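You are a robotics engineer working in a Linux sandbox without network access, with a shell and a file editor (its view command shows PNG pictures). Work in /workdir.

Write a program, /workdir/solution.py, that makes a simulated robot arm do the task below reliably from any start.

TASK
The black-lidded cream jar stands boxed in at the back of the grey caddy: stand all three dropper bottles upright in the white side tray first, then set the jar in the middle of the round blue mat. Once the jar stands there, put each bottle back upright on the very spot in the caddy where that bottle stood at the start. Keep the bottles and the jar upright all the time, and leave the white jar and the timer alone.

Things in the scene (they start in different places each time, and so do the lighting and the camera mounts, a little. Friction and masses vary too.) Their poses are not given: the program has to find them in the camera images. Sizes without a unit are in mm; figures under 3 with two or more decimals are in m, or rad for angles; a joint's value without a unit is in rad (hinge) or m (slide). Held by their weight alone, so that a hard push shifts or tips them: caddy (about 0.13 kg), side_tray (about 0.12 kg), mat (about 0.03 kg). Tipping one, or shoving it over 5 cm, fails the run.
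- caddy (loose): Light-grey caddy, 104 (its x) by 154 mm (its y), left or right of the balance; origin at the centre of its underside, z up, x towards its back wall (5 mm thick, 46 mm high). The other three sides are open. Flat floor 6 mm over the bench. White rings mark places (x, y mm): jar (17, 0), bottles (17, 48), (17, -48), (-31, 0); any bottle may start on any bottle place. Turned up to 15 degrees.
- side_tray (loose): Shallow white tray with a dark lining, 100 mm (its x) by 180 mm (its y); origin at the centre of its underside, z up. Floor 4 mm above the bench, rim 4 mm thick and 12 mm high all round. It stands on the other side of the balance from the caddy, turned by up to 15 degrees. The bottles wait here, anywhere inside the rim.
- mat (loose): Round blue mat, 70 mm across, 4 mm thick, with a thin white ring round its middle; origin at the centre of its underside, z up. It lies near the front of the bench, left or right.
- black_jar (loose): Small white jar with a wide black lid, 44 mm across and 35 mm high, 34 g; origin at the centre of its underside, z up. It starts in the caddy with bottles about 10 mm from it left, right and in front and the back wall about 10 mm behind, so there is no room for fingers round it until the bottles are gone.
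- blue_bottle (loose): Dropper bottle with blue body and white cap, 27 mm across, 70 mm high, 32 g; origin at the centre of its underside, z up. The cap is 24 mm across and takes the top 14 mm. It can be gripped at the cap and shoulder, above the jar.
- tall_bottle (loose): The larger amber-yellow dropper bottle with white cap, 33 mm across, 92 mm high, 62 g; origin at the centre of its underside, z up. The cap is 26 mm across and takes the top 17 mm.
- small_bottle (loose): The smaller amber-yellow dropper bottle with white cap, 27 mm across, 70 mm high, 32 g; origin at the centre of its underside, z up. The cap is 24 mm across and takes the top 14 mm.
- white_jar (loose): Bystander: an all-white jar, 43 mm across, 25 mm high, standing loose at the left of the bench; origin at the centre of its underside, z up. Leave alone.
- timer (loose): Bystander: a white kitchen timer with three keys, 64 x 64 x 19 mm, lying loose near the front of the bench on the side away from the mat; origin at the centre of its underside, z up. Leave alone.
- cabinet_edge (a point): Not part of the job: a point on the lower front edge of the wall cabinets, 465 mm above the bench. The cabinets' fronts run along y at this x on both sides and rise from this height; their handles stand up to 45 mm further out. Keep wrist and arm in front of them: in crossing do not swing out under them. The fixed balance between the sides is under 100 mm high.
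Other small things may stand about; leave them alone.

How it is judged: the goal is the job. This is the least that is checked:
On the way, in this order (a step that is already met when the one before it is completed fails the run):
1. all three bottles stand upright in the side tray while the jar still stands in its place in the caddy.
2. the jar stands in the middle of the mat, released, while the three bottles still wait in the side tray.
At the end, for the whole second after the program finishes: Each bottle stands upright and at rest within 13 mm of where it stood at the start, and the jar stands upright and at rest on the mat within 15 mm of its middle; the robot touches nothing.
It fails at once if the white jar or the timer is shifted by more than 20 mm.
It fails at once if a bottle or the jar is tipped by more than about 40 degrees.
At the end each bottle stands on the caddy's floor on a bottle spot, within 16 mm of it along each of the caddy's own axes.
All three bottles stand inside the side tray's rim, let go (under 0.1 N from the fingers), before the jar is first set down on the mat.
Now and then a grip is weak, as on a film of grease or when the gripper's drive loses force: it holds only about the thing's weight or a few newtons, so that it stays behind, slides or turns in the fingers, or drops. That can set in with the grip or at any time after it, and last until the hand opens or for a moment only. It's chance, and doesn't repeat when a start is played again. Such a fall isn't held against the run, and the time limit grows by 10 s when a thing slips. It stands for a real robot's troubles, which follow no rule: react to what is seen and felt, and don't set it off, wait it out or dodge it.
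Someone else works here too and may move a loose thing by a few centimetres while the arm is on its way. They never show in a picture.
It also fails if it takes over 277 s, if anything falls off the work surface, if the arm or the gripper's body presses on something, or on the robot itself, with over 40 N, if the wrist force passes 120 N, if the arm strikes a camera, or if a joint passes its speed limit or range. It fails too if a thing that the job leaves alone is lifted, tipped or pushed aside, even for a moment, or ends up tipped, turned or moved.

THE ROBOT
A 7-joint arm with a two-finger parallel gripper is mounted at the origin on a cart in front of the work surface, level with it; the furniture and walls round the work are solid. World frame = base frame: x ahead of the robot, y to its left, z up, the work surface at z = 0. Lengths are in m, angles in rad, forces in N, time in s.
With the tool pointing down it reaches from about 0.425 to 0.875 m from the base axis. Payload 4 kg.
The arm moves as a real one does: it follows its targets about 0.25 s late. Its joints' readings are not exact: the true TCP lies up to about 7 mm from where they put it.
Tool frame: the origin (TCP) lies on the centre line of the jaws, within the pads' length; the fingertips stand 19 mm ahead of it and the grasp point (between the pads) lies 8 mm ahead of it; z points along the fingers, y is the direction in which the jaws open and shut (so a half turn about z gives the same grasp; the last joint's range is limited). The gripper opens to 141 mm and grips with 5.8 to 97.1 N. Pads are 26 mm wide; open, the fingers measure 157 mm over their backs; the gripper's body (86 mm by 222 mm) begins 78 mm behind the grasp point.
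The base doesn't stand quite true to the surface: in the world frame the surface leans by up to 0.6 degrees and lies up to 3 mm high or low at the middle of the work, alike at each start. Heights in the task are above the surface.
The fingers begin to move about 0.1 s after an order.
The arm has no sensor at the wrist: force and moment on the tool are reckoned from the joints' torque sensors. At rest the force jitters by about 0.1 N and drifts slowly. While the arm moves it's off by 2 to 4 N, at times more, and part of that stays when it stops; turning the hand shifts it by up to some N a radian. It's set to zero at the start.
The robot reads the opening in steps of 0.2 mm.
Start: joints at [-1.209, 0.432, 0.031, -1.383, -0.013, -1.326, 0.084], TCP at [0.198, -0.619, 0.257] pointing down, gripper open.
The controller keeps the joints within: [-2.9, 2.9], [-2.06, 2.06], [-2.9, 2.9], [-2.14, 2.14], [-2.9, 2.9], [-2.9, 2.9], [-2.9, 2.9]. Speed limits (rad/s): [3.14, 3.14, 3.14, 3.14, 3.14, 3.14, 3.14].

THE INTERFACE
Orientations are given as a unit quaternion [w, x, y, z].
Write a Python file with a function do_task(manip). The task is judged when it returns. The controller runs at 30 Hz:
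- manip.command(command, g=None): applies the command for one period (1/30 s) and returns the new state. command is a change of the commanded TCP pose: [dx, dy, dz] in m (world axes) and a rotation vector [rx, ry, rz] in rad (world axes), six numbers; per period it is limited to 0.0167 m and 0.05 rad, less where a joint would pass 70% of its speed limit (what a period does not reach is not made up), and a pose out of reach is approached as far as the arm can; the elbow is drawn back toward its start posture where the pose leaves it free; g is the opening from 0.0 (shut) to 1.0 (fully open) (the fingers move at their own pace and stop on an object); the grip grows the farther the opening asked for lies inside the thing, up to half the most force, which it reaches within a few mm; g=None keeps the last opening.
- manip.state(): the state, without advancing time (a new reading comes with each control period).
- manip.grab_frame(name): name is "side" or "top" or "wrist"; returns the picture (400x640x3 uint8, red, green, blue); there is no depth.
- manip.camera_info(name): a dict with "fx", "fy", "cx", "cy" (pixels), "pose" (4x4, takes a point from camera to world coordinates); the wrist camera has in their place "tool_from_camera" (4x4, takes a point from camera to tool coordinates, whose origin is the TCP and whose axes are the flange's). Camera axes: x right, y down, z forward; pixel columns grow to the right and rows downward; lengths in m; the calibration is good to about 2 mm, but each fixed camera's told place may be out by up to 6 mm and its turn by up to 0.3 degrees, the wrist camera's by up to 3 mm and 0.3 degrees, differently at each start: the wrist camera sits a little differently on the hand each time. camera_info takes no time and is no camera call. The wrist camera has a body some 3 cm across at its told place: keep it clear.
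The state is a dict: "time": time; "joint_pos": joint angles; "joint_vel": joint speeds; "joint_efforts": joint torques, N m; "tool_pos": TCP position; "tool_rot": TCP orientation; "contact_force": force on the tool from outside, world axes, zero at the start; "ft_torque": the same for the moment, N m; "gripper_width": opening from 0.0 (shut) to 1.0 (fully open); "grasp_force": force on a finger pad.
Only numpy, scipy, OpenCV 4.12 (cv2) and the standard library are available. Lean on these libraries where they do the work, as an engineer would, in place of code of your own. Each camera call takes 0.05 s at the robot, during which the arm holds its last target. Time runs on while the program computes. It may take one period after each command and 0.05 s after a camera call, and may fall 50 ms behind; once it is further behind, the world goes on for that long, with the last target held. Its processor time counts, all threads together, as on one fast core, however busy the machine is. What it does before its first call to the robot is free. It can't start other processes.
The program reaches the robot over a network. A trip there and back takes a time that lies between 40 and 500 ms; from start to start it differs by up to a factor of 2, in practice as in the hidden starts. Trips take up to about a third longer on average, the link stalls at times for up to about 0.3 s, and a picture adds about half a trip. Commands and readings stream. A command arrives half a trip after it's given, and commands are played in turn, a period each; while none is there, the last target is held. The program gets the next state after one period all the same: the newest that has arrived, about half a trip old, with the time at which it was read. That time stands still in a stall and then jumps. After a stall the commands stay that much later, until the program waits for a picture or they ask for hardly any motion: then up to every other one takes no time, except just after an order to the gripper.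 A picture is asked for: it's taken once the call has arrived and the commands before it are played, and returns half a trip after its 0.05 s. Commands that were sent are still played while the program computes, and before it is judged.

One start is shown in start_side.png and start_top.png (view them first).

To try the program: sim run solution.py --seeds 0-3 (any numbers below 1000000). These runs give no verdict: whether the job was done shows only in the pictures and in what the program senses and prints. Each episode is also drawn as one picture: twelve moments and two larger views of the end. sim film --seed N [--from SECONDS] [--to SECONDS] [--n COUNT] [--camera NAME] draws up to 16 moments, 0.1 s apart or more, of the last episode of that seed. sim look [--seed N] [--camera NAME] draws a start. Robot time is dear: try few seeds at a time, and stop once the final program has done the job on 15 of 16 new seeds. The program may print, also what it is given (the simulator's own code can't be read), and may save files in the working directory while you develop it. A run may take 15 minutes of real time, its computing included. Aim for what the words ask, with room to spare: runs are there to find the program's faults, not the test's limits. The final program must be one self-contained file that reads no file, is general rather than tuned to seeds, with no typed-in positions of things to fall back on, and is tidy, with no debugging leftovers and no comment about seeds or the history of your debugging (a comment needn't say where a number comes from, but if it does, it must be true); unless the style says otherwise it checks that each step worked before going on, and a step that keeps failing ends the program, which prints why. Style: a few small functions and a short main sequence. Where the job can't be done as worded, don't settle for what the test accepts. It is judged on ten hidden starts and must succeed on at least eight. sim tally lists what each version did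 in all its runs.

View /workdir/start_side.png

View /workdir/start_top.png

```bash
cd /workdir; ls -la; sim --help; nproc; python3 -V
```

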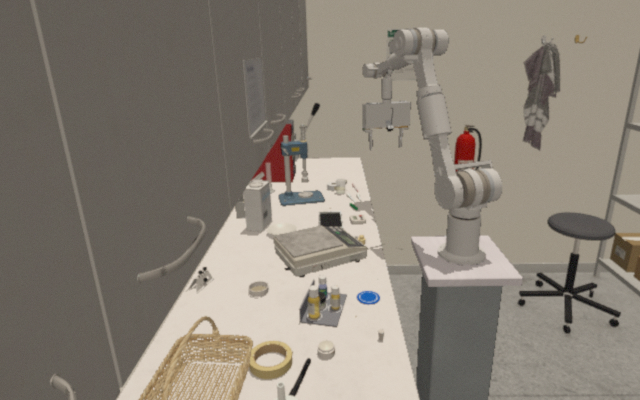

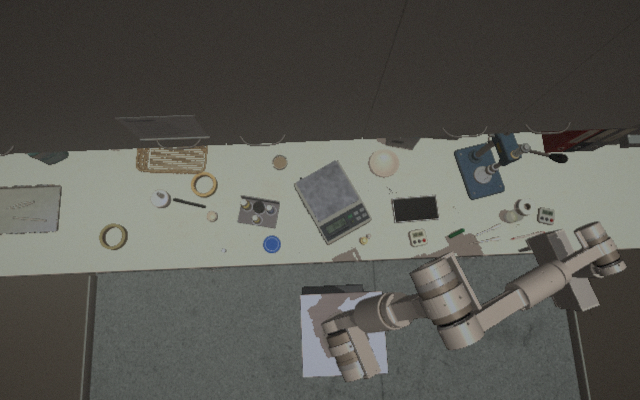

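```text
total 756
drwxr-xr-x  3 agent agent   4096 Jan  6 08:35 .
drwxr-xr-x 23 root  root    4096 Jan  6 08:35 ..
drwxr-xr-x  2 agent agent   4096 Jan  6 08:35 pics
-rw-r--r--  1 agent agent 369317 Jan  1  1970 start_side.png
-rw-r--r--  1 agent agent 388346 Jan  1  1970 start_top.png
usage: sim [-h] {run,look,film,tally} ...

positional arguments:
  {run,look,film,tally}

options:
  -h, --help            show this help message and exit
4
Python 3.13.15
```

```bash
cd /workdir; sim run -h; sim look -h; sim film -h; ls pics; cat > probe.py <<'E'
import numpy as np, cv2, pickle
def do_task(m):
    np.set_printoptions(precision=4,suppress=True)
    print(m.state())
    for n in ['side','top','wrist']:
        print(n,m.camera_info(n))
E
sim run probe.py --seeds 0
```

```text
usage: sim run [-h] [--seeds SEEDS] [--film] program

positional arguments:
  program

options:
  -h, --help     show this help message and exit
  --seeds SEEDS
  --film
usage: sim look [-h] [--seed SEED] [--camera CAMERA]

options:
  -h, --help       show this help message and exit
  --seed SEED
  --camera CAMERA
usage: sim film [-h] [--seed SEED] [--from START] [--to STOP] [--n N]
                [--camera CAMERA]

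options:
  -h, --help       show this help message and exit
  --seed SEED
  --from START
  --to STOP
  --n N
  --camera CAMERA
seed 0: ran (1.3 s)
  peaks (forces smoothed over 0.04 s; joint_speed as a share of its limit): {'wrist_N': 0.02, 'joint_speed': 0.0}
  printed:
    {'time': 0.0, 'joint_pos': array([-1.2122,  0.4325,  0.0343, -1.3881, -0.0132, -1.3238,  0.0854]), 'joint_vel': array([-0.0027, -0.0017, -0.0023, -0.0003,  0.001 ,  0.0047,  0.0004]), 'joint_efforts': array([ -0.1461, -44.1472,  -1.9013,  14.6713,  -1.6071,  -0.081 ,
             0.0348]), 'tool_pos': array([ 0.1971, -0.6182,  0.2552]), 'tool_rot': array([-0.0013,  0.8071, -0.5905, -0.0007]), 'contact_force': array([0., 0., 0.]), 'ft_torque': array([-0.0038, -0.0025, -0.0058]), 'grasp_force': 0.0, 'gripper_width': 0.9994876174210078}
    side {'fx': 417.90666053208923, 'fy': 417.90666053208923, 'cx': 325.8154975700338, 'cy': 189.1693020894616, 'pose': array([[-0.9997,  0.0052,  0.0224,  0.4367],
           [-0.0195,  0.3267, -0.9449,  1.3272],
           [-0.0122, -0.9451, -0.3266,  0.7053],
           [ 0.    ,  0.    ,  0.    ,  1.    ]])}
    top {'fx': 397.8680891113659, 'fy': 397.8680891113659, 'cx': 315.28751120330156, 'cy': 198.7949931475217, 'pose': array([[-0.0044, -0.9782,  0.2076,  0.212 ],
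           [-1.    ,  0.0028, -0.008 ,  0.1057],
           [ 0.0072, -0.2076, -0.9782,  1.5561],
           [ 0.    ,  0.    ,  0.    ,  1.    ]])}
    wrist {'fx': 325.86086452198754, 'fy': 325.86086452198754, 'cx': 318.90357298599037, 'cy': 194.62064735304855, 'tool_from_camera': array([[ 0.0003, -0.9671, -0.2545,  0.0808],
           [ 1.    ,  0.0006, -0.001 , -0.0076],
           [ 0.0011, -0.2545,  0.9671, -0.1774],
           [ 0.    ,  0.    ,  0.    ,  1.    ]])}
1 run
```

```bash
cd /workdir; for s in 1 2 3 4 5 6; do sim look --seed $s --camera top; done;  sim look --seed 1 --camera wrist; ls pics
```

```text
picture: /workdir/pics/look_1.png
picture: /workdir/pics/look_2.png
picture: /workdir/pics/look_3.png
picture: /workdir/pics/look_4.png
picture: /workdir/pics/look_5.png
picture: /workdir/pics/look_6.png
picture: /workdir/pics/look_7.png
look_1.png
look_2.png
look_3.png
look_4.png
look_5.png
look_6.png
look_7.png
```

```bash
cd /workdir; python3 -c "
import cv2,numpy as np
im=[cv2.imread(f'pics/look_{i}.png') for i in range(1,8)]
print([i.shape for i in im])
c=[cv2.resize(i[120:290,170:490],None,fx=3,fy=3,interpolation=cv2.INTER_CUBIC) for i in im[:6]]
cv2.imwrite('m.png',np.vstack([np.hstack(c[i:i+2]) for i in (0,2,4)]))"
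```

View /workdir/m.png

View /workdir/pics/look_7.png

```text
[(400, 640, 3), (400, 640, 3), (400, 640, 3), (400, 640, 3), (400, 640, 3), (400, 640, 3), (400, 640, 3)]
```

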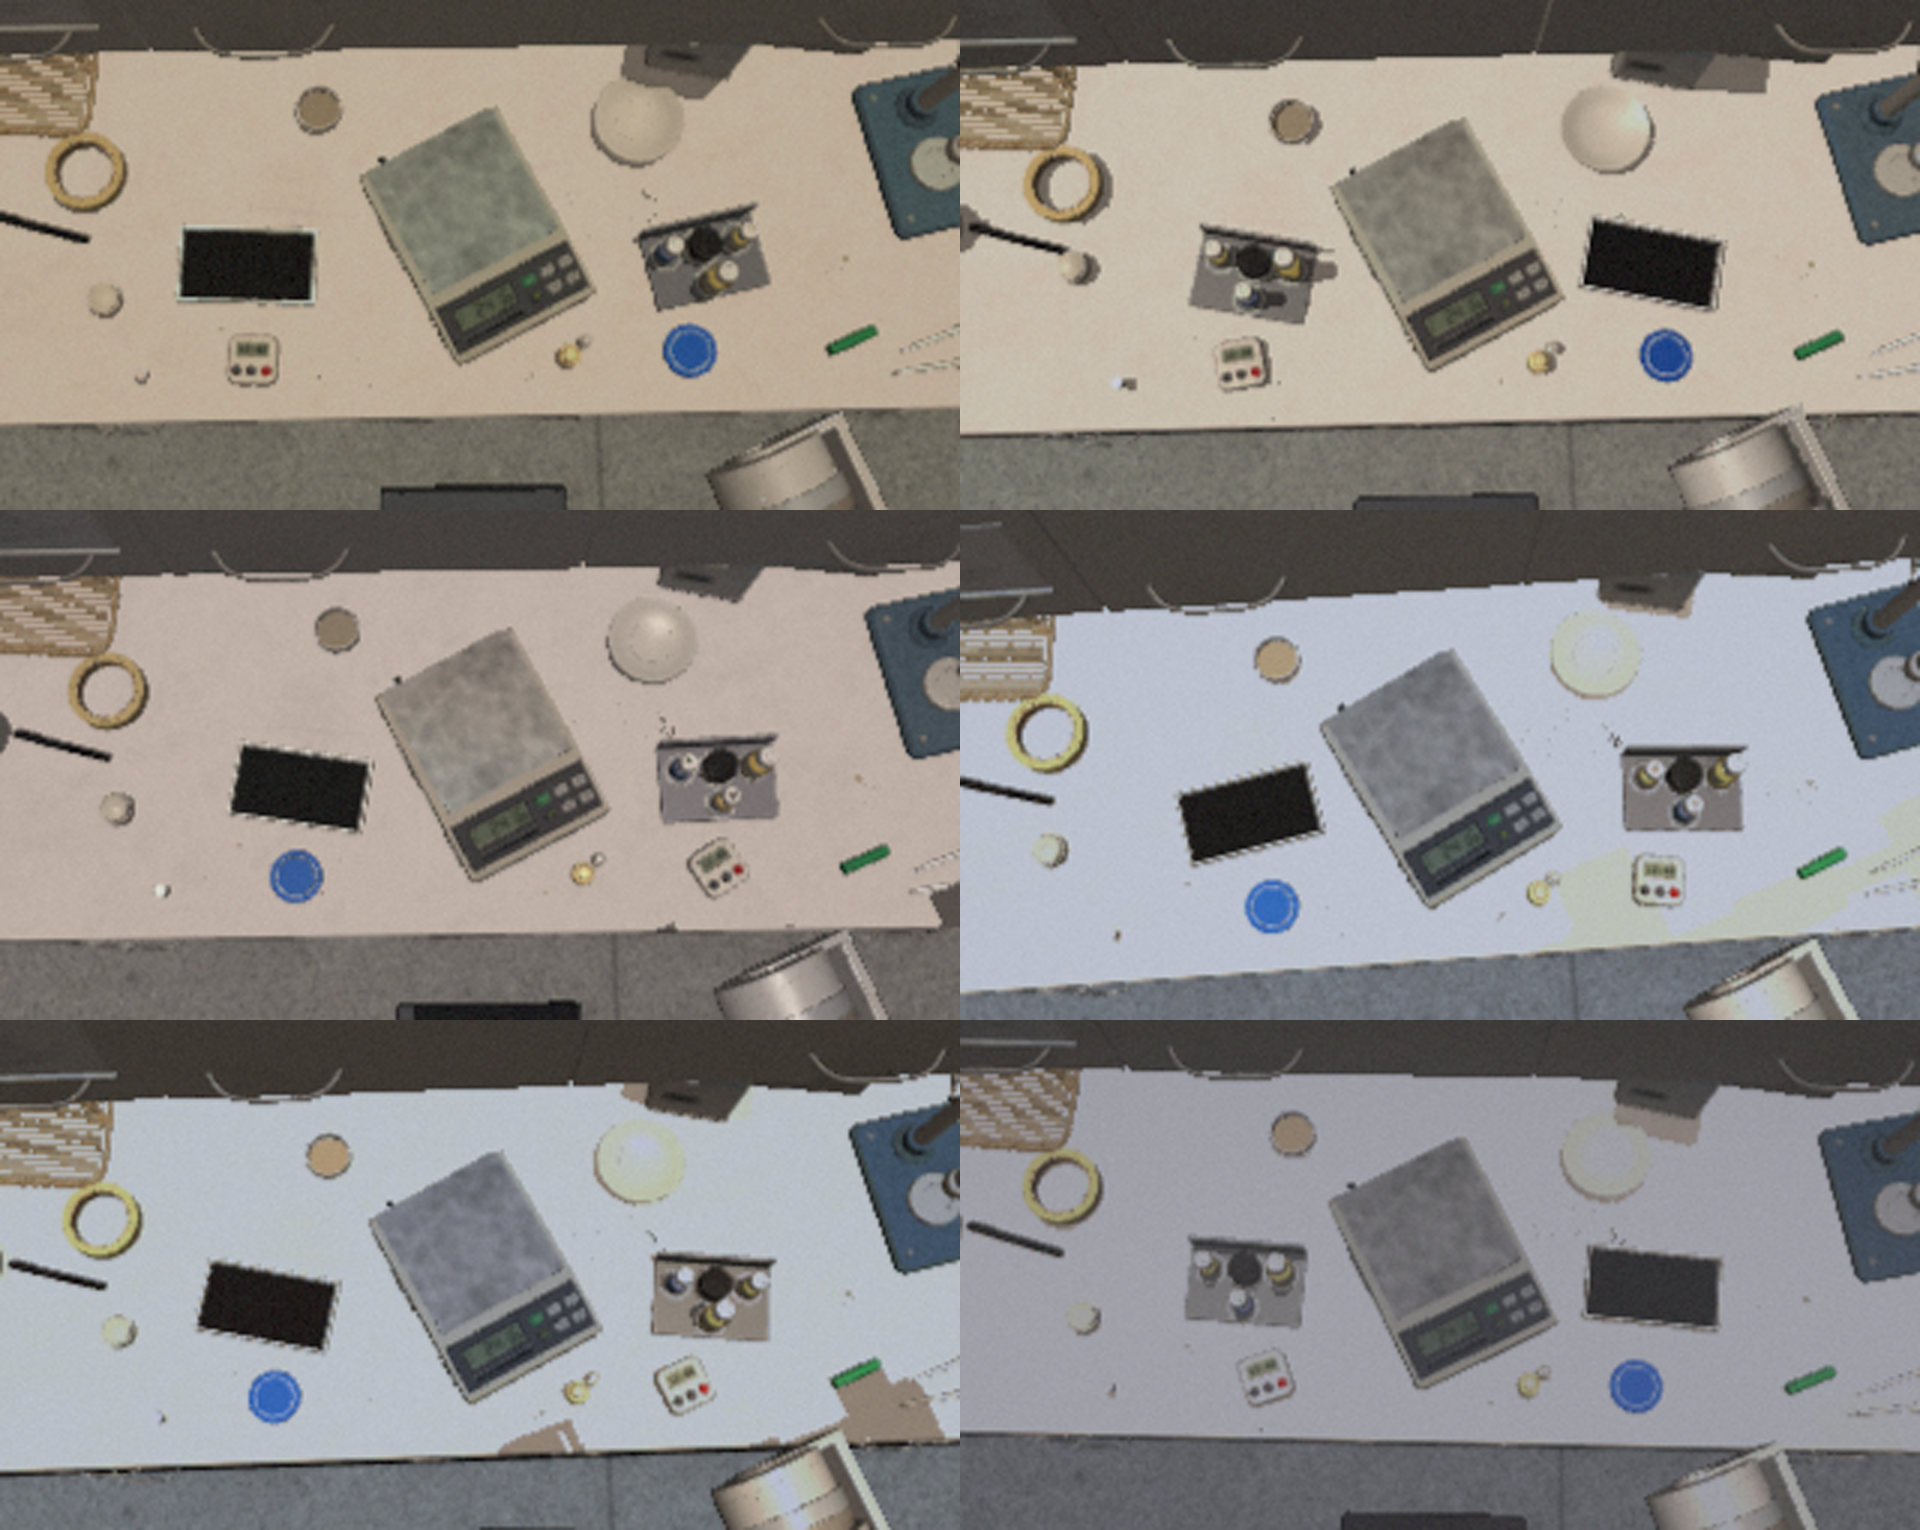

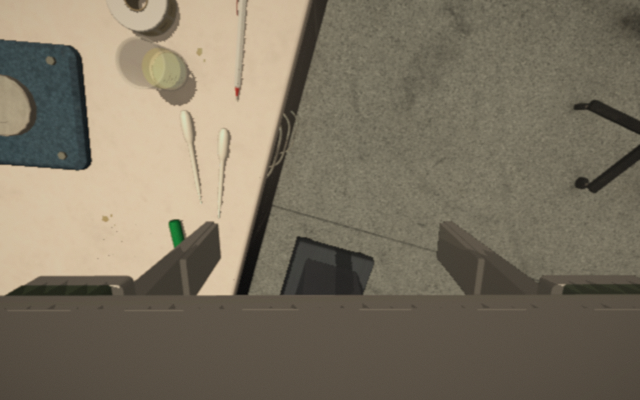

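```bash
cd /workdir; mkdir -p d; cat > probe.py <<'E'
import numpy as np, cv2, pickle, time
from scipy.spatial.transform import Rotation as R
def down(y): return R.from_euler('z',y)*R.from_quat([1,0,0,0])
def rot(s): q=s['tool_rot']; return R.from_quat([q[1],q[2],q[3],q[0]])
def do_task(m):
    np.set_printoptions(precision=4,suppress=True)
    log=[];shots=[]
    s=m.state(); P=[s['tool_pos'].copy(),rot(s)]
    def cmd(c,g=None):
        s=m.command(c,g); log.append((P[0].copy(),s)); return s
    def go(p,y,g=None,v=.25):
        d=np.array(p)-P[0]; r=(down(y)*P[1].inv()).as_rotvec()
        n=int(30*max(1.5*np.linalg.norm(d)/v,1.5*np.linalg.norm(r)/1.,.4))
        u=np.linspace(0,1,n+1);u=u*u*(3-2*u)
        for k in np.diff(u):
            P[0]=P[0]+d*k; cmd(np.r_[d*k,r*k],g)
        P[1]=down(y)
    def shot(names=('wrist',)):
        for i in range(30): cmd(np.zeros(6))
        for n in names:
            t=m.state()['time'];im=m.grab_frame(n); s=m.state(); shots.append((n,im,m.camera_info(n),s))
        print(round(t,2),round(s['time'],2),s['tool_pos']-P[0],(rot(s)*P[1].inv()).as_rotvec(),s['joint_pos'],s['contact_force'])
    shot(('top','side'))
    go([.38,-.42,.22],-.4)
    go([.46,-.28,.18],0); shot(('wrist','top','side'))
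    go([.47,-.28,.13],0,.45); shot()
    go([.38,-.28,.13],0,.17); shot()
    go([.46,-.2,.19],0,1)
    go([.46,0,.19],0); shot(('wrist','top','side'))
    go([.46,.3,.18],0); shot(('wrist','top','side'))
    go([.47,.3,.13],0,.45); shot()
    go([.38,.3,.13],0,0); shot()
    pickle.dump((shots,log),open('d/p%d.pkl'%int(shots[0][2]['fx']*1000),'wb'))
E
sim run probe.py --seeds 0,1,4; ls d
```

```text
seed 0: ran (26.05 s, 0.16 s of it while the program computed)
  peaks (forces smoothed over 0.04 s; joint_speed as a share of its limit): {'wrist_N': 2.54, 'joint_speed': 0.17}
  printed:
    1.36 1.9 [-0. -0.  0.] [-0.0001  0.      0.    ] [-1.2122  0.4325  0.0343 -1.3881 -0.0133 -1.3238  0.0854] [ 0.3197 -0.0668 -0.0408]
    6.62 7.15 [ 0.0003 -0.001   0.0022] [-0.0011 -0.0026  0.0012] [-0.5701  0.2664  0.1356 -1.8011 -0.0404 -1.074  -0.4213] [-8.9771 -2.9753 -1.1126]
    8.55 9.11 [-0.0001 -0.0009  0.002 ] [-0.001  -0.0017  0.0013] [-0.5014  0.343   0.0633 -1.8266 -0.026  -0.9709 -0.4285] [-9.8656 -4.4339 -0.0044]
    10.65 11.18 [-0.0002 -0.0008  0.0025] [-0.0016 -0.0032  0.0011] [-0.5067  0.2308 -0.0333 -1.9872  0.0099 -0.9203 -0.5461] [-8.7669 -3.9386 -0.5121]
    15.22 15.72 [ 0.0004 -0.0011  0.0023] [-0.0014 -0.0027  0.0013] [ 0.0671  0.1294  0.0397 -1.9507 -0.0078 -1.0591  0.1089] [-9.0745 -4.7749 -1.2676]
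    19.64 20.12 [ 0.0004 -0.0011  0.0022] [-0.0014 -0.0027  0.0013] [ 0.5923  0.2903  0.0902 -1.7692 -0.0323 -1.0823  0.6926] [-7.4324 -4.6618 -0.718 ]
    21.53 22.11 [-0.0002 -0.0016  0.0017] [-0.0021 -0.0017  0.0013] [ 0.6268  0.3639  0.0343 -1.7976 -0.018  -0.9803  0.6676] [-8.6537 -2.4271  0.429 ]
    23.65 24.44 [-0.0002 -0.0017  0.0026] [-0.001  -0.003   0.0012] [ 0.7823  0.2472 -0.0179 -1.9645  0.002  -0.9285  0.7626] [-7.2985 -3.7161 -0.9317]
seed 1: ran (26.39 s)
  peaks (forces smoothed over 0.04 s; joint_speed as a share of its limit): {'wrist_N': 2.48, 'joint_speed': 0.17}
  printed:
    1.37 1.99 [-0. -0.  0.] [-0.0001  0.      0.    ] [-1.2122  0.4325  0.0343 -1.3881 -0.0133 -1.3238  0.0854] [-0.1004  0.1267  0.1731]
    6.72 7.31 [ 0.0005 -0.001   0.0022] [-0.0013 -0.0029  0.0012] [-0.5701  0.2664  0.1356 -1.8011 -0.0404 -1.0737 -0.4213] [2.0978 6.7053 0.4136]
    8.7 9.34 [ 0.     -0.0009  0.0021] [-0.0011 -0.0019  0.0013] [-0.501   0.343   0.0628 -1.8263 -0.0257 -0.9709 -0.4287] [1.1028 6.6674 1.0641]
    10.88 11.47 [-0.0003 -0.0007  0.0025] [-0.0015 -0.0031  0.0012] [-0.5062  0.2308 -0.0337 -1.9872  0.01   -0.9204 -0.5462] [ 3.6361  5.6669 -0.8044]
    15.61 16.17 [ 0.0004 -0.0011  0.0023] [-0.0014 -0.0027  0.0013] [ 0.0671  0.1294  0.0397 -1.9507 -0.0078 -1.0591  0.1089] [ 1.0737  5.2969 -0.1783]
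    20.19 20.75 [ 0.0004 -0.0011  0.0023] [-0.0014 -0.0027  0.0013] [ 0.5923  0.2903  0.0902 -1.7692 -0.0323 -1.0823  0.6926] [ 2.2567  3.5657 -0.6407]
    22.17 22.77 [-0.0002 -0.0015  0.0018] [-0.0021 -0.0017  0.0013] [ 0.6269  0.3639  0.0342 -1.7975 -0.0179 -0.9803  0.6676] [2.3999 6.7205 1.1164]
    24.25 24.92 [-0.0003 -0.0019  0.0025] [-0.0013 -0.0027  0.0009] [ 0.781   0.2469 -0.0165 -1.9651  0.0015 -0.9286  0.7631] [ 3.0678  7.6993 -0.1423]
seed 4: ran (28.2 s)
  peaks (forces smoothed over 0.04 s; joint_speed as a share of its limit): {'wrist_N': 2.6, 'joint_speed': 0.17}
  printed:
    1.47 2.23 [-0. -0.  0.] [-0.0001  0.      0.    ] [-1.2122  0.4325  0.0343 -1.3881 -0.0133 -1.3238  0.0854] [ 0.1753  0.061  -0.0327]
    7.34 8.02 [ 0.0004 -0.0011  0.0022] [-0.0013 -0.0029  0.0012] [-0.5701  0.2664  0.1355 -1.801  -0.0404 -1.0737 -0.4213] [ 6.4533 -1.5052 -0.365 ]
    9.41 10.05 [-0.0001 -0.0009  0.002 ] [-0.0009 -0.0016  0.0013] [-0.5014  0.343   0.0633 -1.8265 -0.026  -0.9711 -0.4285] [ 5.2642 -0.719   0.5927]
    11.63 12.33 [-0.0003 -0.0007  0.0025] [-0.0015 -0.0031  0.0013] [-0.5057  0.2308 -0.0342 -1.9871  0.0102 -0.9204 -0.5464] [ 7.0257 -0.3659 -0.2353]
    16.69 17.31 [ 0.0004 -0.001   0.0022] [-0.0012 -0.0026  0.0011] [ 0.0671  0.1294  0.0397 -1.9507 -0.0075 -1.0591  0.1089] [ 4.2874 -2.0199  0.1313]
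    21.59 22.3 [ 0.0004 -0.0011  0.0022] [-0.0014 -0.0027  0.0013] [ 0.5923  0.2903  0.0902 -1.7692 -0.0323 -1.0823  0.6926] [ 4.2491 -0.857   0.8118]
    23.68 24.45 [ 0.     -0.0014  0.0019] [-0.0018 -0.0021  0.0013] [ 0.6276  0.3641  0.0333 -1.7969 -0.0175 -0.9803  0.6672] [ 4.1066 -0.5443  0.6606]
    25.95 26.68 [-0.0004 -0.0019  0.0026] [-0.0013 -0.0027  0.0011] [ 0.7814  0.2468 -0.0167 -1.9652  0.0016 -0.9285  0.7631] [7.1444 1.0307 0.0375]
seed 0 drawn, picture: /workdir/pics/film_4_0.png
seed 1 drawn, picture: /workdir/pics/film_4_1.png
seed 4 drawn, picture: /workdir/pics/film_4_4.png
3 run
p397868.pkl
```

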